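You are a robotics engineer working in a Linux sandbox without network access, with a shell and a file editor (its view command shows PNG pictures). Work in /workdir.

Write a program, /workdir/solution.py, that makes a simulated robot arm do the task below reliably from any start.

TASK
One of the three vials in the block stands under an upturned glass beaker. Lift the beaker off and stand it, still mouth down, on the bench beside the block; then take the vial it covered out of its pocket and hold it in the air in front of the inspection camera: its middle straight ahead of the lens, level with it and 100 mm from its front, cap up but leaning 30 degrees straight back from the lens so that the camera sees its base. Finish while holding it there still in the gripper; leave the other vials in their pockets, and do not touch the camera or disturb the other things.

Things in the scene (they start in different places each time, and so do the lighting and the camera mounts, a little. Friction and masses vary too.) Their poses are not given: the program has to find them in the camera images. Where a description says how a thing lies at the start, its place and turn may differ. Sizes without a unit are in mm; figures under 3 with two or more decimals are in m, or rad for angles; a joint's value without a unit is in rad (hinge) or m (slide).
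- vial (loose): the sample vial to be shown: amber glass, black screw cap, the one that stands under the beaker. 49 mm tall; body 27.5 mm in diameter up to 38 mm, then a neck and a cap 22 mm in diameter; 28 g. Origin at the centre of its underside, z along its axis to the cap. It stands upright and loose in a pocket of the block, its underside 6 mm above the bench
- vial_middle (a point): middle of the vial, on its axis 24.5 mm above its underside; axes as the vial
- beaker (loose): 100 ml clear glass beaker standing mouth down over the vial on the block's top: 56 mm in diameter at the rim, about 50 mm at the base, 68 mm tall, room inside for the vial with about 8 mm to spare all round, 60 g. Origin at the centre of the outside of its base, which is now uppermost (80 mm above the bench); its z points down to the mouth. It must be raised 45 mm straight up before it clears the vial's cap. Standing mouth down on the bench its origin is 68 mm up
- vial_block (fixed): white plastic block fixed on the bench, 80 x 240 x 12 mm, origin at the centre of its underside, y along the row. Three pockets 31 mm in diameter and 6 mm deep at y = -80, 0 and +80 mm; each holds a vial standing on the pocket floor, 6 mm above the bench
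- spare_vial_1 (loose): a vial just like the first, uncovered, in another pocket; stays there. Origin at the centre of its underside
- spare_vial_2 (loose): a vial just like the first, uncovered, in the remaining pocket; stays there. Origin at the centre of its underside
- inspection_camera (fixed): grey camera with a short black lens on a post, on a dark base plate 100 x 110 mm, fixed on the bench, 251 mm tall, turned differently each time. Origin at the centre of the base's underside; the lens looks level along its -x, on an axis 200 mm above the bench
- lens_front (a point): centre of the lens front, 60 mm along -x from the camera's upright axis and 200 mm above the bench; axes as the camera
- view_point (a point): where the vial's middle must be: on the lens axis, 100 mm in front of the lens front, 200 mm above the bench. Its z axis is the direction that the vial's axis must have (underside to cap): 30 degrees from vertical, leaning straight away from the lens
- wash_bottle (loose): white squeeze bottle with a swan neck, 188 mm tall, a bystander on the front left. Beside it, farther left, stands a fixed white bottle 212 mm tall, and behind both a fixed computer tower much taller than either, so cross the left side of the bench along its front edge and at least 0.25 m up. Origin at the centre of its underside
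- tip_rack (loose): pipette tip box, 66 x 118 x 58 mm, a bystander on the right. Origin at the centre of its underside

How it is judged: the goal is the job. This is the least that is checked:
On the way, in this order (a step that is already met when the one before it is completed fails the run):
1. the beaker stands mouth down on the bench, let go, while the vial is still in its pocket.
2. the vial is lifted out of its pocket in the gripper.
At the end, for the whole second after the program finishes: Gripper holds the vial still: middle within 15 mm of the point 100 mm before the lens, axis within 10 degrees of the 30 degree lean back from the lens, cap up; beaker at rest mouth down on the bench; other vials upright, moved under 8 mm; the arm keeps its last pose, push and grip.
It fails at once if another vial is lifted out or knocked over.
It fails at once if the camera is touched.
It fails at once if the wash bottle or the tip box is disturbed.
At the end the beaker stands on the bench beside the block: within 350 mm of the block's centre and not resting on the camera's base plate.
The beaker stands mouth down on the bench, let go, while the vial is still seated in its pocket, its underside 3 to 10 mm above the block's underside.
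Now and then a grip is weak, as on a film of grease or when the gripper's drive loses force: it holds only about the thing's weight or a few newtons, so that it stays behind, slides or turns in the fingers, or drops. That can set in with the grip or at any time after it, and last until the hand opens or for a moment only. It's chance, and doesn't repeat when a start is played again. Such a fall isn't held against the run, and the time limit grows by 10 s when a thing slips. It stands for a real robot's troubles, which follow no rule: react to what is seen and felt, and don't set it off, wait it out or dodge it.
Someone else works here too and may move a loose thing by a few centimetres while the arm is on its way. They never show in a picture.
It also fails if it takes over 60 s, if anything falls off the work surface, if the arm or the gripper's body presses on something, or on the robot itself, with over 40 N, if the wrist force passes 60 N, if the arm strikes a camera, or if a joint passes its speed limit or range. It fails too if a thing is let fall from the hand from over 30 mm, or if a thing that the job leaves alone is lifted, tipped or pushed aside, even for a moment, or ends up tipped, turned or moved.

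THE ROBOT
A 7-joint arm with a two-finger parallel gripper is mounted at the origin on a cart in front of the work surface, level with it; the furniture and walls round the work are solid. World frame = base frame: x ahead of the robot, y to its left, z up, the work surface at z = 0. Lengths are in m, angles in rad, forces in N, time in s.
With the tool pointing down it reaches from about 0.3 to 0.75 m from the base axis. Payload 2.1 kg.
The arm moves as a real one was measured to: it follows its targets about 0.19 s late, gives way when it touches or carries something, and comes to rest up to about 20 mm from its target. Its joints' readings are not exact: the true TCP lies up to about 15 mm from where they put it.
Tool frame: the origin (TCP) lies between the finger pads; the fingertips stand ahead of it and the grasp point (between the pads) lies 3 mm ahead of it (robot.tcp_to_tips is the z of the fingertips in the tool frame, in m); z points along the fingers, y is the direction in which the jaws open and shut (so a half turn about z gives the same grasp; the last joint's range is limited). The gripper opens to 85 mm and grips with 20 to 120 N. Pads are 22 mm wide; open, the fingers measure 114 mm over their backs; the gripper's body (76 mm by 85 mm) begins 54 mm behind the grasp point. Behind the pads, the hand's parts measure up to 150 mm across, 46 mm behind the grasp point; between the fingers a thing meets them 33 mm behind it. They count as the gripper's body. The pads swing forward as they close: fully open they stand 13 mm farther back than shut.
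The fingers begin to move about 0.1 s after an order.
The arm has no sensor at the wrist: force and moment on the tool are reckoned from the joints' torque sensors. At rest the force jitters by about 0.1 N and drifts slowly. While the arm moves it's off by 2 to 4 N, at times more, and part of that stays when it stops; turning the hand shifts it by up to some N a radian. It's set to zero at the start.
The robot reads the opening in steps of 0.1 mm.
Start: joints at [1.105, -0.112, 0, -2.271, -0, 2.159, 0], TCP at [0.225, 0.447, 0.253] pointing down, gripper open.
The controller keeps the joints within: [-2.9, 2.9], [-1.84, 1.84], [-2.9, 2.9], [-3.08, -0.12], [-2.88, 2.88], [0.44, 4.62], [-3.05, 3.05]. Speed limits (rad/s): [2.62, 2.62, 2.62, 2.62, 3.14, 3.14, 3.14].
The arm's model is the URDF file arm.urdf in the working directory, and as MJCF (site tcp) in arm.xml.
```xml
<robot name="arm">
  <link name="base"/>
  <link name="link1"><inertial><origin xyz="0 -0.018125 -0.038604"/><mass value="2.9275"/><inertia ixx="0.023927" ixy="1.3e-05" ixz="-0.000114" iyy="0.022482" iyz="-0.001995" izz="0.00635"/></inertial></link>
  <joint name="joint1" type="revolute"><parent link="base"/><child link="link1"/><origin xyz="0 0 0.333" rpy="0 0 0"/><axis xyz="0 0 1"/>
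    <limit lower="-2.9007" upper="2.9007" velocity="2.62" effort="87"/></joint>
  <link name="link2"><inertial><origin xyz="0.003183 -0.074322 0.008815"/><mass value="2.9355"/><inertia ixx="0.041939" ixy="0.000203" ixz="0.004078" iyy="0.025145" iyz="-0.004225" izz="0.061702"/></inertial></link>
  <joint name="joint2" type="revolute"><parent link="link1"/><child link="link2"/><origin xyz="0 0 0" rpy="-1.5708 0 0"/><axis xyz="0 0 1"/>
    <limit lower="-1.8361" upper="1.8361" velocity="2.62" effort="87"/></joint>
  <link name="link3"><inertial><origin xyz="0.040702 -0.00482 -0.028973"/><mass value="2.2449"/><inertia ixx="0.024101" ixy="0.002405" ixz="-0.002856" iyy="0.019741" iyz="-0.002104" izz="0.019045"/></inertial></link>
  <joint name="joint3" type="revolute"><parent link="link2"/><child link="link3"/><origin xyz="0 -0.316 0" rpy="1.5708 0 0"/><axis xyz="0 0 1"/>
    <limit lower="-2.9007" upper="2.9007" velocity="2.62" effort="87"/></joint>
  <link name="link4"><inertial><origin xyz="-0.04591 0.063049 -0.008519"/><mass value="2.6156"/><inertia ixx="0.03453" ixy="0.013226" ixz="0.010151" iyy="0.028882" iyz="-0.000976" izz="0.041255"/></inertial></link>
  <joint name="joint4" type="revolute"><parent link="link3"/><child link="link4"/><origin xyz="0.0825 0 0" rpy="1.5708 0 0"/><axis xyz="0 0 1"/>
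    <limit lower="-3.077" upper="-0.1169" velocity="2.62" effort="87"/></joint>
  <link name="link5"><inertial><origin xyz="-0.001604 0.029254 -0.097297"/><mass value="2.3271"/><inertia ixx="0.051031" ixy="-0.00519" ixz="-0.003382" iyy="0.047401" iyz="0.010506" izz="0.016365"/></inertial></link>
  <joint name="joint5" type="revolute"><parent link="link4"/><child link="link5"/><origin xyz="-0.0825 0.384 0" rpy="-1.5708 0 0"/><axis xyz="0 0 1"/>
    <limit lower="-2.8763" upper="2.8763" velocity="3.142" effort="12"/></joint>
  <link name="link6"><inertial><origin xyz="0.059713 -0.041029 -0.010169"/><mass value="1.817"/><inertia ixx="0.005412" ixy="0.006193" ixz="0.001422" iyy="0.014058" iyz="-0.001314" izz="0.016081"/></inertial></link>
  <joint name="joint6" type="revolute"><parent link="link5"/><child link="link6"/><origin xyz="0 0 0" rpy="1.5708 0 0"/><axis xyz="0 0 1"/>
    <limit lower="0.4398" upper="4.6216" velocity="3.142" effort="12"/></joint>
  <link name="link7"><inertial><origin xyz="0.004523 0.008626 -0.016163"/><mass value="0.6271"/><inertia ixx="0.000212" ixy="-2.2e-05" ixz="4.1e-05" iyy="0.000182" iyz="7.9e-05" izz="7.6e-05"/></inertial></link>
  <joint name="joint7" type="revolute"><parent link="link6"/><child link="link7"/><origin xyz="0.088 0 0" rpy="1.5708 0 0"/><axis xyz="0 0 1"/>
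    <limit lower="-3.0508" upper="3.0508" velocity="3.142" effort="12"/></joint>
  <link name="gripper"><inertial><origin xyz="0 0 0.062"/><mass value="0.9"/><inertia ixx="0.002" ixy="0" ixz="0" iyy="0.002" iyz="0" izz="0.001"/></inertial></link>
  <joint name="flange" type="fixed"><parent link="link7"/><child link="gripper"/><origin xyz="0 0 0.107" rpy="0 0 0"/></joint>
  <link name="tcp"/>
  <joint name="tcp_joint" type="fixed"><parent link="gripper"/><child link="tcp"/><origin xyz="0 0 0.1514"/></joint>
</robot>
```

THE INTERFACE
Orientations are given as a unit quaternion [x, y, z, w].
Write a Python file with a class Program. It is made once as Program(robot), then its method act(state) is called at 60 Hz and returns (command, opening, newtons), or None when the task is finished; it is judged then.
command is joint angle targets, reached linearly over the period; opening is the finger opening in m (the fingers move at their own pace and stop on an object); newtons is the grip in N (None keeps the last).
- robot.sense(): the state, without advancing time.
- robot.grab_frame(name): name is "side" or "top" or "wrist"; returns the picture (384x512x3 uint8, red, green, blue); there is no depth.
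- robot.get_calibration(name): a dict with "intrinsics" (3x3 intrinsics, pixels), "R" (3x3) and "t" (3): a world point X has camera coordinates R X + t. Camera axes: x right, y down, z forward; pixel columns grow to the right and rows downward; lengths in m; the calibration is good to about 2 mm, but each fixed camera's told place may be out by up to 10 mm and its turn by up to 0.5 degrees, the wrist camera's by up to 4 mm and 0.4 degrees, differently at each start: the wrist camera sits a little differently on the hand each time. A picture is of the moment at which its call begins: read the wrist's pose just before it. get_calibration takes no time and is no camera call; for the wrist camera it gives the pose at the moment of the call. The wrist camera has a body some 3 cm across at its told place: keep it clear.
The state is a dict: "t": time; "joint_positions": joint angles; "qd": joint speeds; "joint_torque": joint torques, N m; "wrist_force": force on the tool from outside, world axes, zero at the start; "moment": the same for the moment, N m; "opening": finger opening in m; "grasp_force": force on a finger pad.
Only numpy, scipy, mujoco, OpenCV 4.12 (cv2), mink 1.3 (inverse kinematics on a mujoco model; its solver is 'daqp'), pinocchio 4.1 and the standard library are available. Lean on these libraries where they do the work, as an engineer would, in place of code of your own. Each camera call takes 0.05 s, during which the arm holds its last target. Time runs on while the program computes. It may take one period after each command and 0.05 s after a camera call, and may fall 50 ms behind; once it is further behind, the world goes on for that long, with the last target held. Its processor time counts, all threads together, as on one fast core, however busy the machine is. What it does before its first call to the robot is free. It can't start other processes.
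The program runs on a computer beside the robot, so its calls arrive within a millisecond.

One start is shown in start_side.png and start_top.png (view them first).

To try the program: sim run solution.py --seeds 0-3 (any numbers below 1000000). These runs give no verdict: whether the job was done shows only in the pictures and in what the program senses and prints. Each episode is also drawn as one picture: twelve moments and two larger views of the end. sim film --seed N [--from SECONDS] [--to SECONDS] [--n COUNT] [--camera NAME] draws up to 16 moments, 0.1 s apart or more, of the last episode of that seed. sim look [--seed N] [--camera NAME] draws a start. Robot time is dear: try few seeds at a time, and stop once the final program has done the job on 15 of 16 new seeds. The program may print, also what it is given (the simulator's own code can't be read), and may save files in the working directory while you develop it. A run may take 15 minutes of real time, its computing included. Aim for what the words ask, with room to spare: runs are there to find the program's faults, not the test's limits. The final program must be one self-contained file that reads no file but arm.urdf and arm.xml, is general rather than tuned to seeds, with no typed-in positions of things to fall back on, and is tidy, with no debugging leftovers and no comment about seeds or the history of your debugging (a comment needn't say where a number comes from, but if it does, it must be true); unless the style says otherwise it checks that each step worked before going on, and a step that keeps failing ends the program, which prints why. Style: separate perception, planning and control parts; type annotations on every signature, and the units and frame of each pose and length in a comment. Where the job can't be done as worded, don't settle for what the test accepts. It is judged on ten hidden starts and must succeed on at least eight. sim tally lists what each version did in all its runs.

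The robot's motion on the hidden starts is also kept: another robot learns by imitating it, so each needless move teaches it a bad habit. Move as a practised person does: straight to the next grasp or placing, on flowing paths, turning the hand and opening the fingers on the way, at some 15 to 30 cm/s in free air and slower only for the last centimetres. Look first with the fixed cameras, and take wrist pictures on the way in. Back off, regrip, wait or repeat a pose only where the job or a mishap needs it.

View /workdir/start_side.png

View /workdir/start_top.png

```bash
cd /workdir; ls -la; cat arm.xml; sim --help; sim run --help; sim look --help; sim film --help; nproc
```

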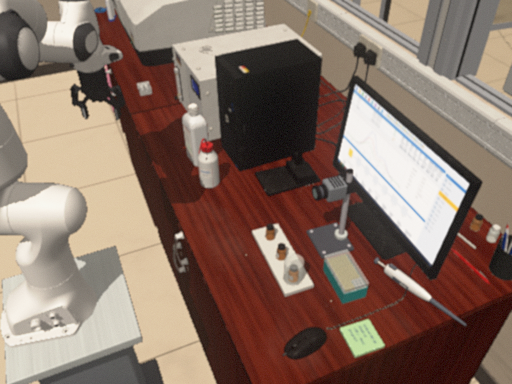

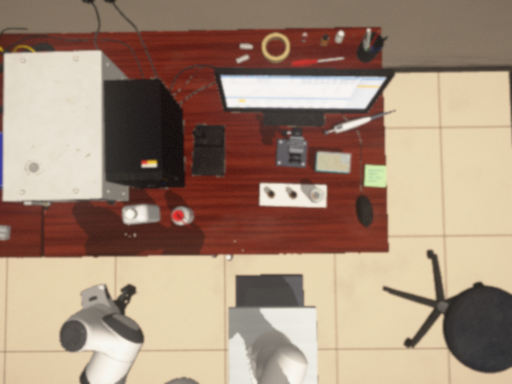

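```text
total 604
drwxr-xr-x  3 agent agent   4096 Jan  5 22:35 .
drwxr-xr-x 23 root  root    4096 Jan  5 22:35 ..
-rw-r--r--  1 agent agent   3548 Jan  1  1970 arm.urdf
-rw-r--r--  1 agent agent   2521 Jan  1  1970 arm.xml
drwxr-xr-x  2 agent agent   4096 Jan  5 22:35 pics
-rw-r--r--  1 agent agent 336498 Jan  1  1970 start_side.png
-rw-r--r--  1 agent agent 256110 Jan  1  1970 start_top.png
<mujoco model="arm">
  <compiler angle="radian" eulerseq="XYZ"/>
  <worldbody>
    <body name="link1" pos="0 0 0.333" euler="0 0 0">
      <joint name="joint1" axis="0 0 1" range="-2.9007 2.9007" armature="0.0796"/>
      <inertial pos="0 -0.018125 -0.038604" mass="2.9275" fullinertia="0.023927 0.022482 0.00635 1.3e-05 -0.000114 -0.001995"/>
      <body name="link2" pos="0 0 0" euler="-1.5708 0 0">
        <joint name="joint2" axis="0 0 1" range="-1.8361 1.8361" armature="0.0638"/>
        <inertial pos="0.003183 -0.074322 0.008815" mass="2.9355" fullinertia="0.041939 0.025145 0.061702 0.000203 0.004078 -0.004225"/>
        <body name="link3" pos="0 -0.316 0" euler="1.5708 0 0">
          <joint name="joint3" axis="0 0 1" range="-2.9007 2.9007" armature="0.0486"/>
          <inertial pos="0.040702 -0.00482 -0.028973" mass="2.2449" fullinertia="0.024101 0.019741 0.019045 0.002405 -0.002856 -0.002104"/>
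          <body name="link4" pos="0.0825 0 0" euler="1.5708 0 0">
            <joint name="joint4" axis="0 0 1" range="-3.077 -0.1169" armature="0.003"/>
            <inertial pos="-0.04591 0.063049 -0.008519" mass="2.6156" fullinertia="0.03453 0.028882 0.041255 0.013226 0.010151 -0.000976"/>
            <body name="link5" pos="-0.0825 0.384 0" euler="-1.5708 0 0">
              <joint name="joint5" axis="0 0 1" range="-2.8763 2.8763" armature="0.0366"/>
              <inertial pos="-0.001604 0.029254 -0.097297" mass="2.3271" fullinertia="0.051031 0.047401 0.016365 -0.00519 -0.003382 0.010506"/>
              <body name="link6" pos="0 0 0" euler="1.5708 0 0">
                <joint name="joint6" axis="0 0 1" range="0.4398 4.6216" armature="0.018"/>
                <inertial pos="0.059713 -0.041029 -0.010169" mass="1.817" fullinertia="0.005412 0.014058 0.016081 0.006193 0.001422 -0.001314"/>
                <body name="link7" pos="0.088 0 0" euler="1.5708 0 0">
                  <joint name="joint7" axis="0 0 1" range="-3.0508 3.0508" armature="0.0182"/>
                  <inertial pos="0.004523 0.008626 -0.016163" mass="0.6271" fullinertia="0.000212 0.000182 7.6e-05 -2.2e-05 4.1e-05 7.9e-05"/>
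                  <body name="gripper" pos="0 0 0.107" euler="0 0 0">
                    <inertial pos="0 0 0.062" mass="0.9" diaginertia="0.002 0.002 0.001"/>
                    <site name="tcp" pos="0 0 0.1514"/>
                  </body>
                </body>
              </body>
            </body>
          </body>
        </body>
      </body>
    </body>
  </worldbody>
</mujoco>usage: sim [-h] {run,look,film,tally} ...

positional arguments:
  {run,look,film,tally}

options:
  -h, --help            show this help message and exit
usage: sim run [-h] [--seeds SEEDS] [--film] program

positional arguments:
  program

options:
  -h, --help     show this help message and exit
  --seeds SEEDS
  --film
usage: sim look [-h] [--seed SEED] [--camera CAMERA]

options:
  -h, --help       show this help message and exit
  --seed SEED
  --camera CAMERA
usage: sim film [-h] [--seed SEED] [--from START] [--to STOP] [--n N]
                [--camera CAMERA]

options:
  -h, --help       show this help message and exit
  --seed SEED
  --from START
  --to STOP
  --n N
  --camera CAMERA
4
```

```bash
cd /workdir; mkdir -p dev data; cat > dev/cap.py <<'E'
import numpy as np, pickle, time, os
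class Program:
    def __init__(s, robot):
        s.r=robot
    def act(s, st):
        r=s.r
        d={n:(r.get_calibration(n), r.grab_frame(n)) for n in ('side','top','wrist')}
        d['st']=st
        k=len([f for f in os.listdir('data') if f.startswith('start')])
        fn='data/start_%d.pkl'%time.time_ns()
        pickle.dump(d,open(fn,'wb'))
        print(fn, r.tcp_to_tips, [a for a in dir(r) if a[0]!='_'])
        if k==0:
            print(st)
            for n in ('side','top','wrist'): print(n,d[n][0])
        return None
E
time sim run dev/cap.py --seeds 0-1; sim look --seed 2; ls pics data
```

```text
seed 0: ran (1.45 s)
  peaks (forces smoothed over 0.04 s; joint_speed as a share of its limit): {'wrist_N': 0.03, 'joint_speed': 0.0}
  printed:
    data/start_1799188557173676703.pkl 0.022 ['Unreachable', 'get_calibration', 'grab_frame', 'sense', 'tcp_to_tips']
    {'t': 0.0, 'joint_positions': array([ 1.10497161e+00, -1.07782807e-01,  5.45302523e-05, -2.27037976e+00,
           -9.09430525e-08,  2.15907943e+00,  5.39487876e-05]), 'qd': array([-0.00355729, -0.00172834, -0.0026055 ,  0.00024793,  0.00200778,
            0.00558129,  0.00041929]), 'joint_torque': array([-3.32664899e-03, -2.74160306e+01, -1.15683074e-01,  2.30707134e+01,
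            6.60299588e-01,  2.46173081e+00, -4.00815909e-02]), 'wrist_force': array([0., 0., 0.]), 'moment': array([-0.00189183, -0.0012237 , -0.00284561]), 'grasp_force': 0.0, 'opening': 0.085408}
    side {'intrinsics': array([[477.63121558,   0.        , 265.12581225],
           [  0.        , 477.63121558, 195.98565321],
           [  0.        ,   0.        ,   1.        ]]), 'R': array([[ 0.89601579, -0.44348356, -0.02186402],
           [-0.30589773, -0.58084697, -0.75434964],
           [ 0.32184201,  0.68259734, -0.65610867]]), 't': array([-0.48232699,  0.29094439,  1.19609672])}
    top {'intrinsics': array([[403.78953638,   0.        , 257.83259632],
           [  0.        , 403.78953638, 192.33607465],
           [  0.        ,   0.        ,   1.        ]]), 'R': array([[-1.55047234e-04, -9.99999338e-01,  1.13990853e-03],
           [-9.98445225e-01,  9.12659127e-05, -5.57415935e-02],
           [ 5.57414525e-02, -1.14677881e-03, -9.98444578e-01]]), 't': array([0.05880153, 0.58695841, 1.43284044])}
    wrist {'intrinsics': array([[317.04676758,   0.        , 256.23746335],
           [  0.        , 317.04676758, 194.36056216],
           [  0.        ,   0.        ,   1.        ]]), 'R': array([[-8.93206020e-01,  4.49647610e-01,  1.82967021e-04],
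           [ 4.34458067e-01,  8.62927619e-01,  2.58073850e-01],
           [ 1.15884402e-01,  2.30592608e-01, -9.66125175e-01]]), 't': array([-0.00077484, -0.51462105,  0.24823831])}
seed 1: ran (1.45 s)
  peaks (forces smoothed over 0.04 s; joint_speed as a share of its limit): {'wrist_N': 0.03, 'joint_speed': 0.0}
  printed:
    data/start_1799188557206878288.pkl 0.022 ['Unreachable', 'get_calibration', 'grab_frame', 'sense', 'tcp_to_tips']
2 run
picture: /workdir/pics/look_1.png
data:
start_1799188557173676703.pkl
start_1799188557206878288.pkl

pics:
look_1.png

real	0m13.273s
user	0m0.039s
sys	0m0.010s
```

View /workdir/pics/look_1.png

```bash
cd /workdir; sim tally; python -c "
import cv2;print(cv2.imread('pics/look_1.png').shape)"; python -c "import matplotlib; print('mpl')"; python -V
```

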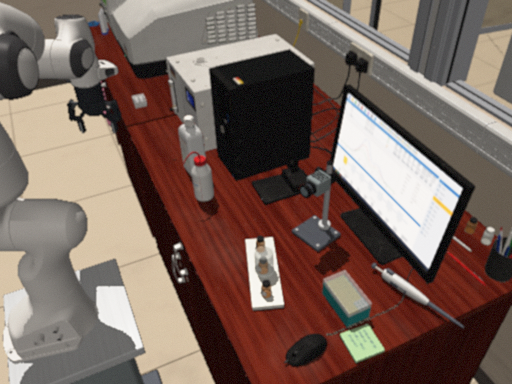

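```text
version 1, dev/cap.py: 2 runs, on seeds 0-1; peak wrist force 0 N, highest fall 0 mm, largest shift of a thing to be left alone 0 mm
The program as it stands hasn't run.
(384, 512, 3)
Python 3.13.15
Traceback (most recent call last):
  File "<string>", line 1, in <module>
    import matplotlib; print('mpl')
    ^^^^^^^^^^^^^^^^^
ModuleNotFoundError: No module named 'matplotlib'
```

```bash
cd /workdir; mv data/start_1799188557173676703.pkl data/s0.pkl; mv data/start_1799188557206878288.pkl data/s1.pkl; touch data/start; sim run dev/cap.py --seeds 2-15 > o.txt; python - <<'E'
import re,os
t=open('o.txt').read()
for s,f in re.findall(r'seed (\d+):.*?(data/start_\d+.pkl)',t,re.S): os.rename(f,f'data/s{s}.pkl')
E
ls data
cat > dev/mont.py <<'E'
import pickle,cv2,numpy as np
D=[pickle.load(open(f'data/s{i}.pkl','rb')) for i in range(16)]
def m(name,box,k,fn,idx):
    T=[cv2.resize(D[i][name][1][box[1]:box[3],box[0]:box[2],::-1],None,fx=k,fy=k,interpolation=cv2.INTER_CUBIC) for i in idx]
    cv2.imwrite(fn,np.vstack([np.hstack(T[i:i+4]) for i in range(0,len(T),4)]))
m('top',(160,90,400,260),2,'pics/mtop.png',range(16))
m('side',(170,130,420,370),2,'pics/mside.png',range(12))
for d in D:
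    for n in('side','top','wrist'):
        c=d[n][0];print(n,np.round(-c['R'].T@c['t'],3),c['intrinsics'][[0,0,1],[0,2,2]].round(1),end=' ')
    print(d['st']['joint_positions'].round(3))
E
python dev/mont.py
```

View /workdir/pics/mtop.png

View /workdir/pics/mside.png

```text
s0.pkl
s1.pkl
s10.pkl
s11.pkl
s12.pkl
s13.pkl
s14.pkl
s15.pkl
s2.pkl
s3.pkl
s4.pkl
s5.pkl
s6.pkl
s7.pkl
s8.pkl
s9.pkl
start
side [ 0.136 -0.861  0.994] [477.6 265.1 196. ] top [0.506 0.06  1.463] [403.8 257.8 192.3] wrist [0.194 0.387 0.373] [317.  256.2 194.4] [ 1.105 -0.108  0.    -2.27  -0.     2.159  0.   ]
side [ 0.154 -0.857  1.017] [477.6 265.1 196. ] top [0.501 0.051 1.456] [403.8 257.8 192.3] wrist [0.194 0.387 0.373] [317.  256.2 194.4] [ 1.105 -0.108  0.    -2.27   0.     2.159 -0.   ]
side [ 0.16  -0.859  1.013] [477.6 265.1 196. ] top [0.491 0.042 1.489] [403.8 257.8 192.3] wrist [0.194 0.387 0.373] [317.  256.2 194.4] [ 1.105 -0.108  0.    -2.27  -0.     2.159  0.   ]
side [ 0.136 -0.86   1.011] [477.6 265.1 196. ] top [0.506 0.042 1.483] [403.8 257.8 192.3] wrist [0.194 0.387 0.373] [317.  256.2 194.4] [ 1.105 -0.108 -0.    -2.27   0.     2.159  0.   ]
side [ 0.143 -0.857  1.018] [477.6 265.1 196. ] top [0.504 0.049 1.45 ] [403.8 257.8 192.3] wrist [0.194 0.387 0.373] [317.  256.2 194.4] [ 1.105 -0.108  0.    -2.27   0.     2.159 -0.   ]
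side [ 0.163 -0.867  1.005] [477.6 265.1 196. ] top [0.48  0.048 1.482] [403.8 257.8 192.3] wrist [0.194 0.387 0.373] [317.  256.2 194.4] [ 1.105 -0.108  0.    -2.27   0.     2.159 -0.   ]
side [ 0.137 -0.863  1.021] [477.6 265.1 196. ] top [0.486 0.031 1.485] [403.8 257.8 192.3] wrist [0.194 0.387 0.373] [317.  256.2 194.4] [ 1.105 -0.108  0.    -2.27  -0.     2.159 -0.   ]
side [ 0.137 -0.878  0.99 ] [477.6 265.1 196. ] top [0.501 0.058 1.453] [403.8 257.8 192.3] wrist [0.194 0.387 0.373] [317.  256.2 194.4] [ 1.105 -0.108  0.    -2.27   0.     2.159 -0.   ]
side [ 0.164 -0.855  1.013] [477.6 265.1 196. ] top [0.478 0.053 1.477] [403.8 257.8 192.3] wrist [0.194 0.387 0.373] [317.  256.2 194.4] [ 1.105 -0.108 -0.    -2.27   0.     2.159  0.   ]
side [ 0.154 -0.88   0.999] [477.6 265.1 196. ] top [0.48  0.046 1.481] [403.8 257.8 192.3] wrist [0.194 0.387 0.373] [317.  256.2 194.4] [ 1.105 -0.108  0.    -2.27  -0.     2.159  0.   ]
side [ 0.15  -0.838  0.996] [477.6 265.1 196. ] top [0.493 0.042 1.487] [403.8 257.8 192.3] wrist [0.194 0.387 0.373] [317.  256.2 194.4] [ 1.105 -0.108  0.    -2.27   0.     2.159 -0.   ]
side [ 0.143 -0.864  1.003] [477.6 265.1 196. ] top [0.478 0.047 1.455] [403.8 257.8 192.3] wrist [0.194 0.387 0.373] [317.  256.2 194.4] [ 1.105 -0.108 -0.    -2.27   0.     2.159 -0.   ]
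side [ 0.158 -0.871  1.017] [477.6 265.1 196. ] top [0.482 0.041 1.485] [403.8 257.8 192.3] wrist [0.194 0.387 0.373] [317.  256.2 194.4] [ 1.105 -0.108 -0.    -2.27   0.     2.159  0.   ]
side [ 0.163 -0.879  1.002] [477.6 265.1 196. ] top [0.503 0.036 1.465] [403.8 257.8 192.3] wrist [0.194 0.387 0.373] [317.  256.2 194.4] [ 1.105 -0.108  0.    -2.27   0.     2.159  0.   ]
side [ 0.169 -0.847  0.998] [477.6 265.1 196. ] top [0.479 0.048 1.456] [403.8 257.8 192.3] wrist [0.194 0.387 0.373] [317.  256.2 194.4] [ 1.105 -0.108 -0.    -2.27   0.     2.159  0.   ]
side [ 0.168 -0.876  1.012] [477.6 265.1 196. ] top [0.485 0.032 1.456] [403.8 257.8 192.3] wrist [0.194 0.387 0.373] [317.  256.2 194.4] [ 1.105 -0.108 -0.    -2.27  -0.     2.159  0.   ]
```

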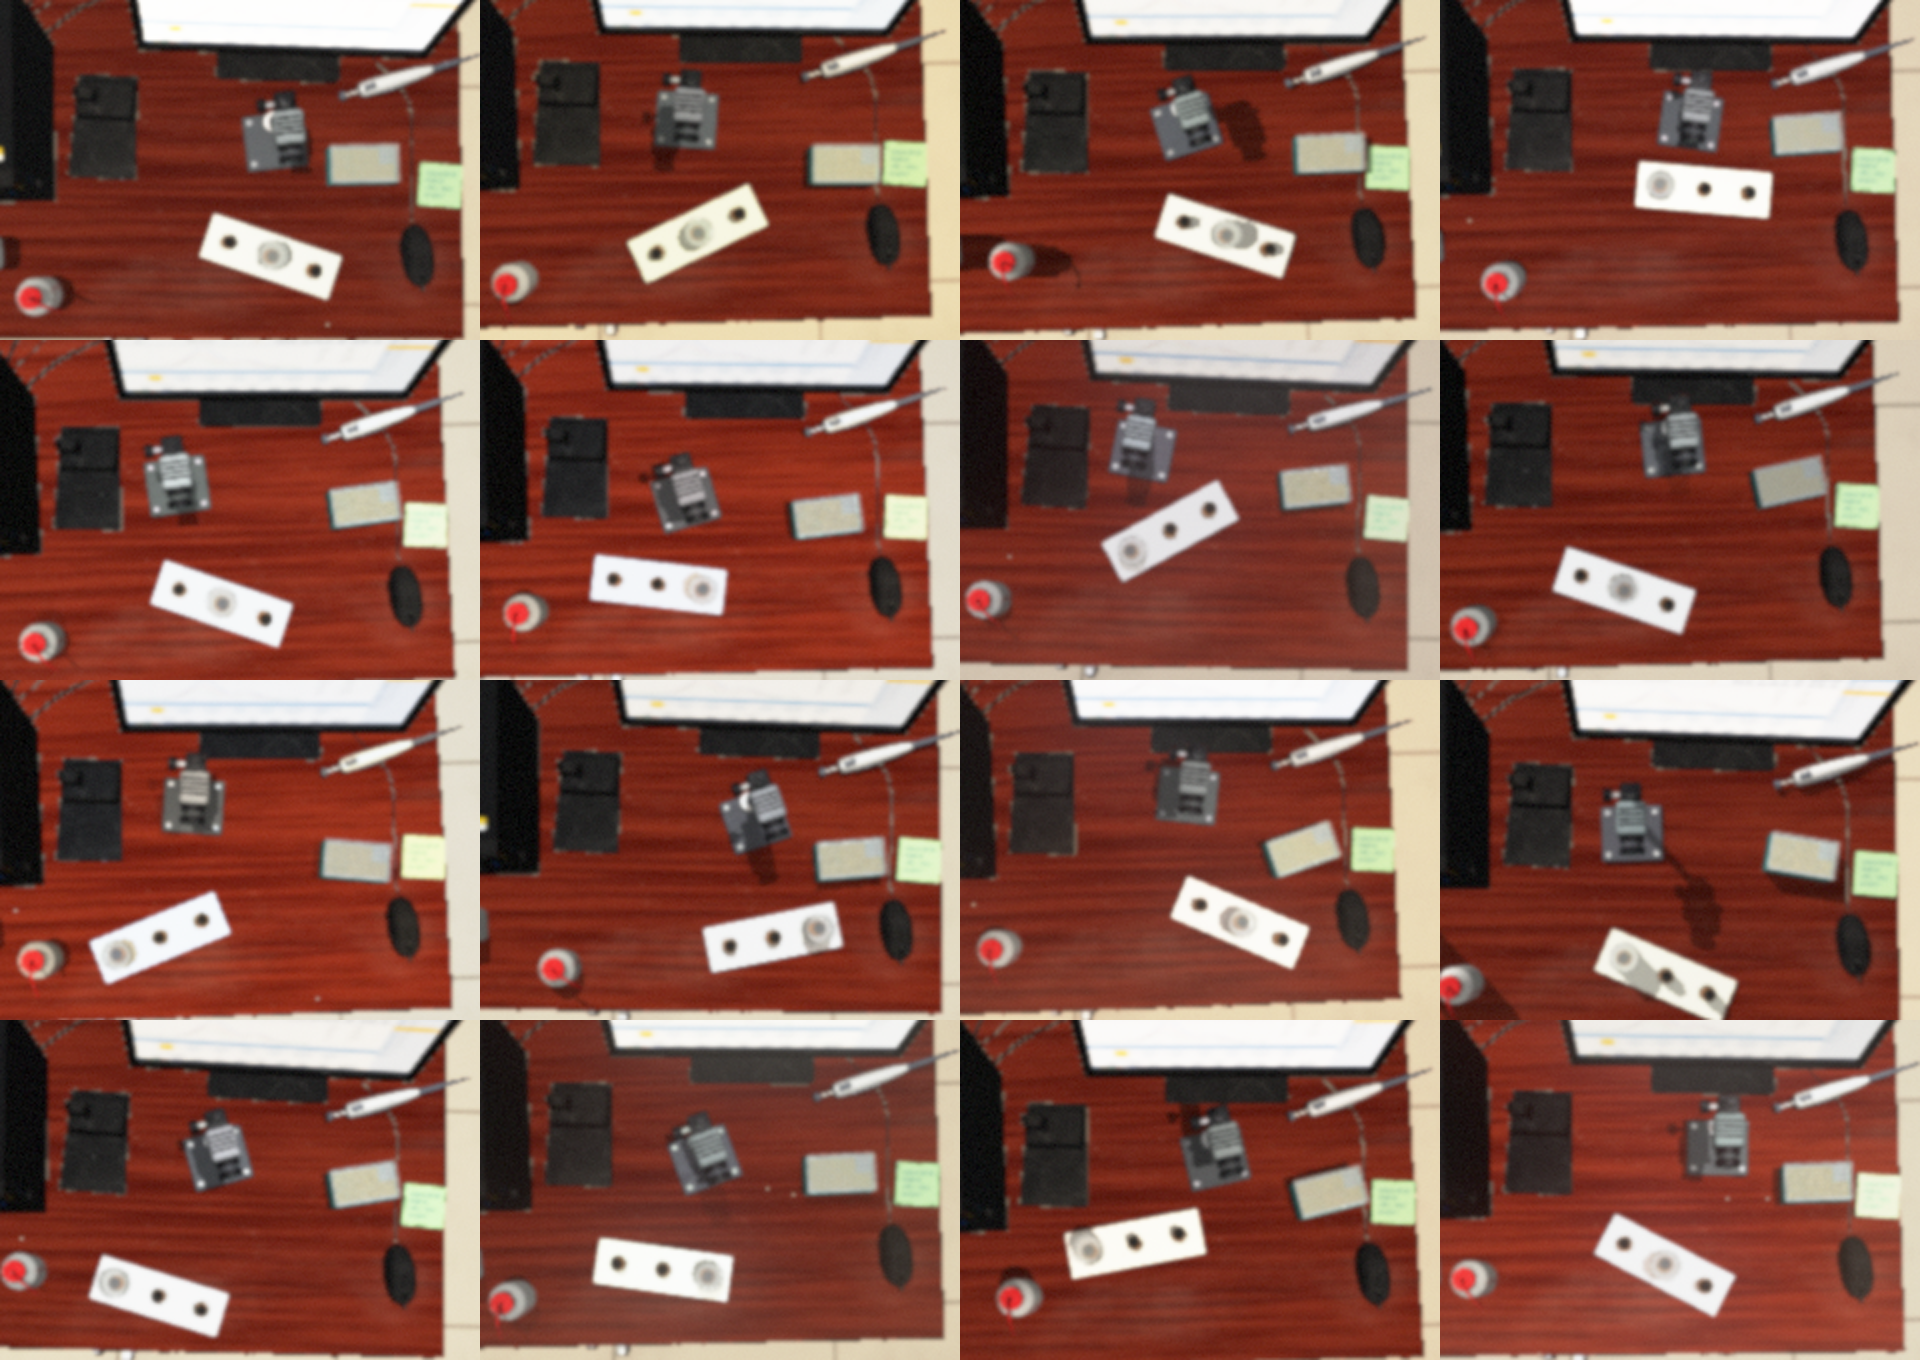

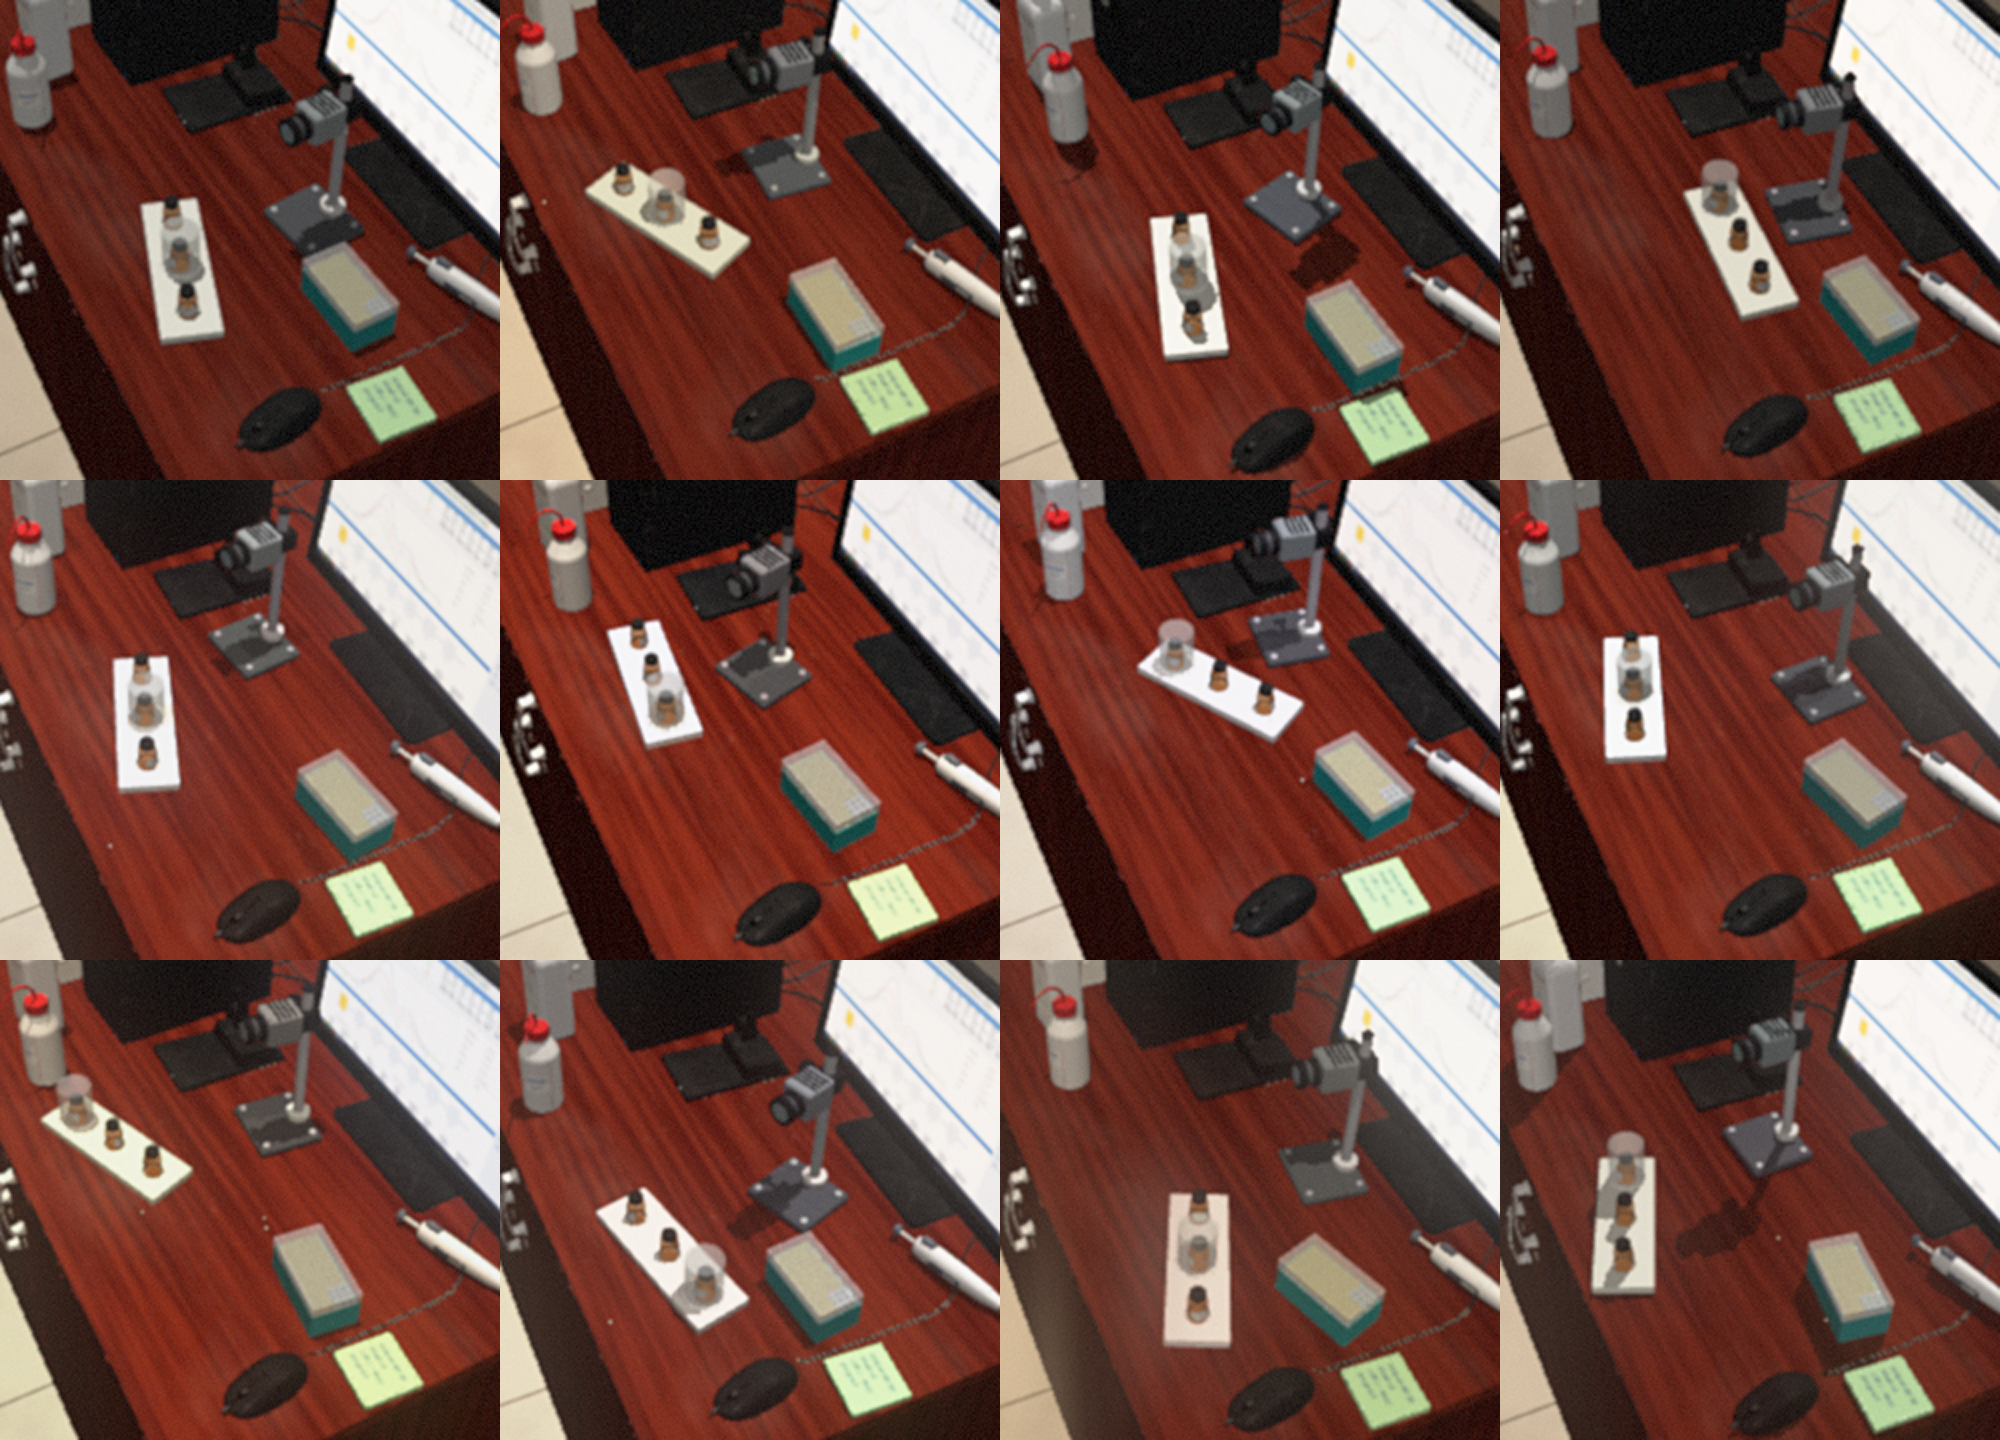

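```bash
cd /workdir; cat > dev/rect.py <<'E'
import pickle,cv2,numpy as np
D=[pickle.load(open(f'data/s{i}.pkl','rb')) for i in range(16)]
def rect(c,im,z,x0,x1,y0,y1,res):
    A=np.array([[0,-res,x1],[-res,0,y1],[0,0,z],[0,0,1]])
    H=c['intrinsics']@np.c_[c['R'],c['t']]@A
    return cv2.warpPerspective(im,H,(int(round((y1-y0)/res)),int(round((x1-x0)/res))),flags=cv2.INTER_CUBIC|cv2.WARP_INVERSE_MAP)
if __name__=='__main__':
    o=[]
    for n in('top','side'):
        im=rect(*D[3][n],0.0,0.2,0.9,-0.5,0.6,0.001)[:,:,::-1].copy()
        for x in np.arange(.2,.9,.1): cv2.line(im,(0,int((.9-x)*1000)),(1100,int((.9-x)*1000)),(0,255,0),1);cv2.putText(im,'%.1f'%x,(0,int((.9-x)*1000)),0,.5,(0,255,255))
        for y in np.arange(-.5,.6,.1): cv2.line(im,(int((.6-y)*1000),0),(int((.6-y)*1000),700),(0,255,0),1);cv2.putText(im,'%.1f'%y,(int((.6-y)*1000),15),0,.5,(0,255,255))
        o.append(im)
    cv2.imwrite('pics/r.png',np.vstack(o))
E
python dev/rect.py; python -c "
import pickle,cv2,numpy as np
D=[pickle.load(open(f'data/s{i}.pkl','rb')) for i in range(6)]
cv2.imwrite('pics/w.png',np.vstack([np.hstack([d['wrist'][1][:,:,::-1] for d in D[k:k+3]]) for k in (0,3)]))"
```

View /workdir/pics/r.png

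View /workdir/pics/w.png

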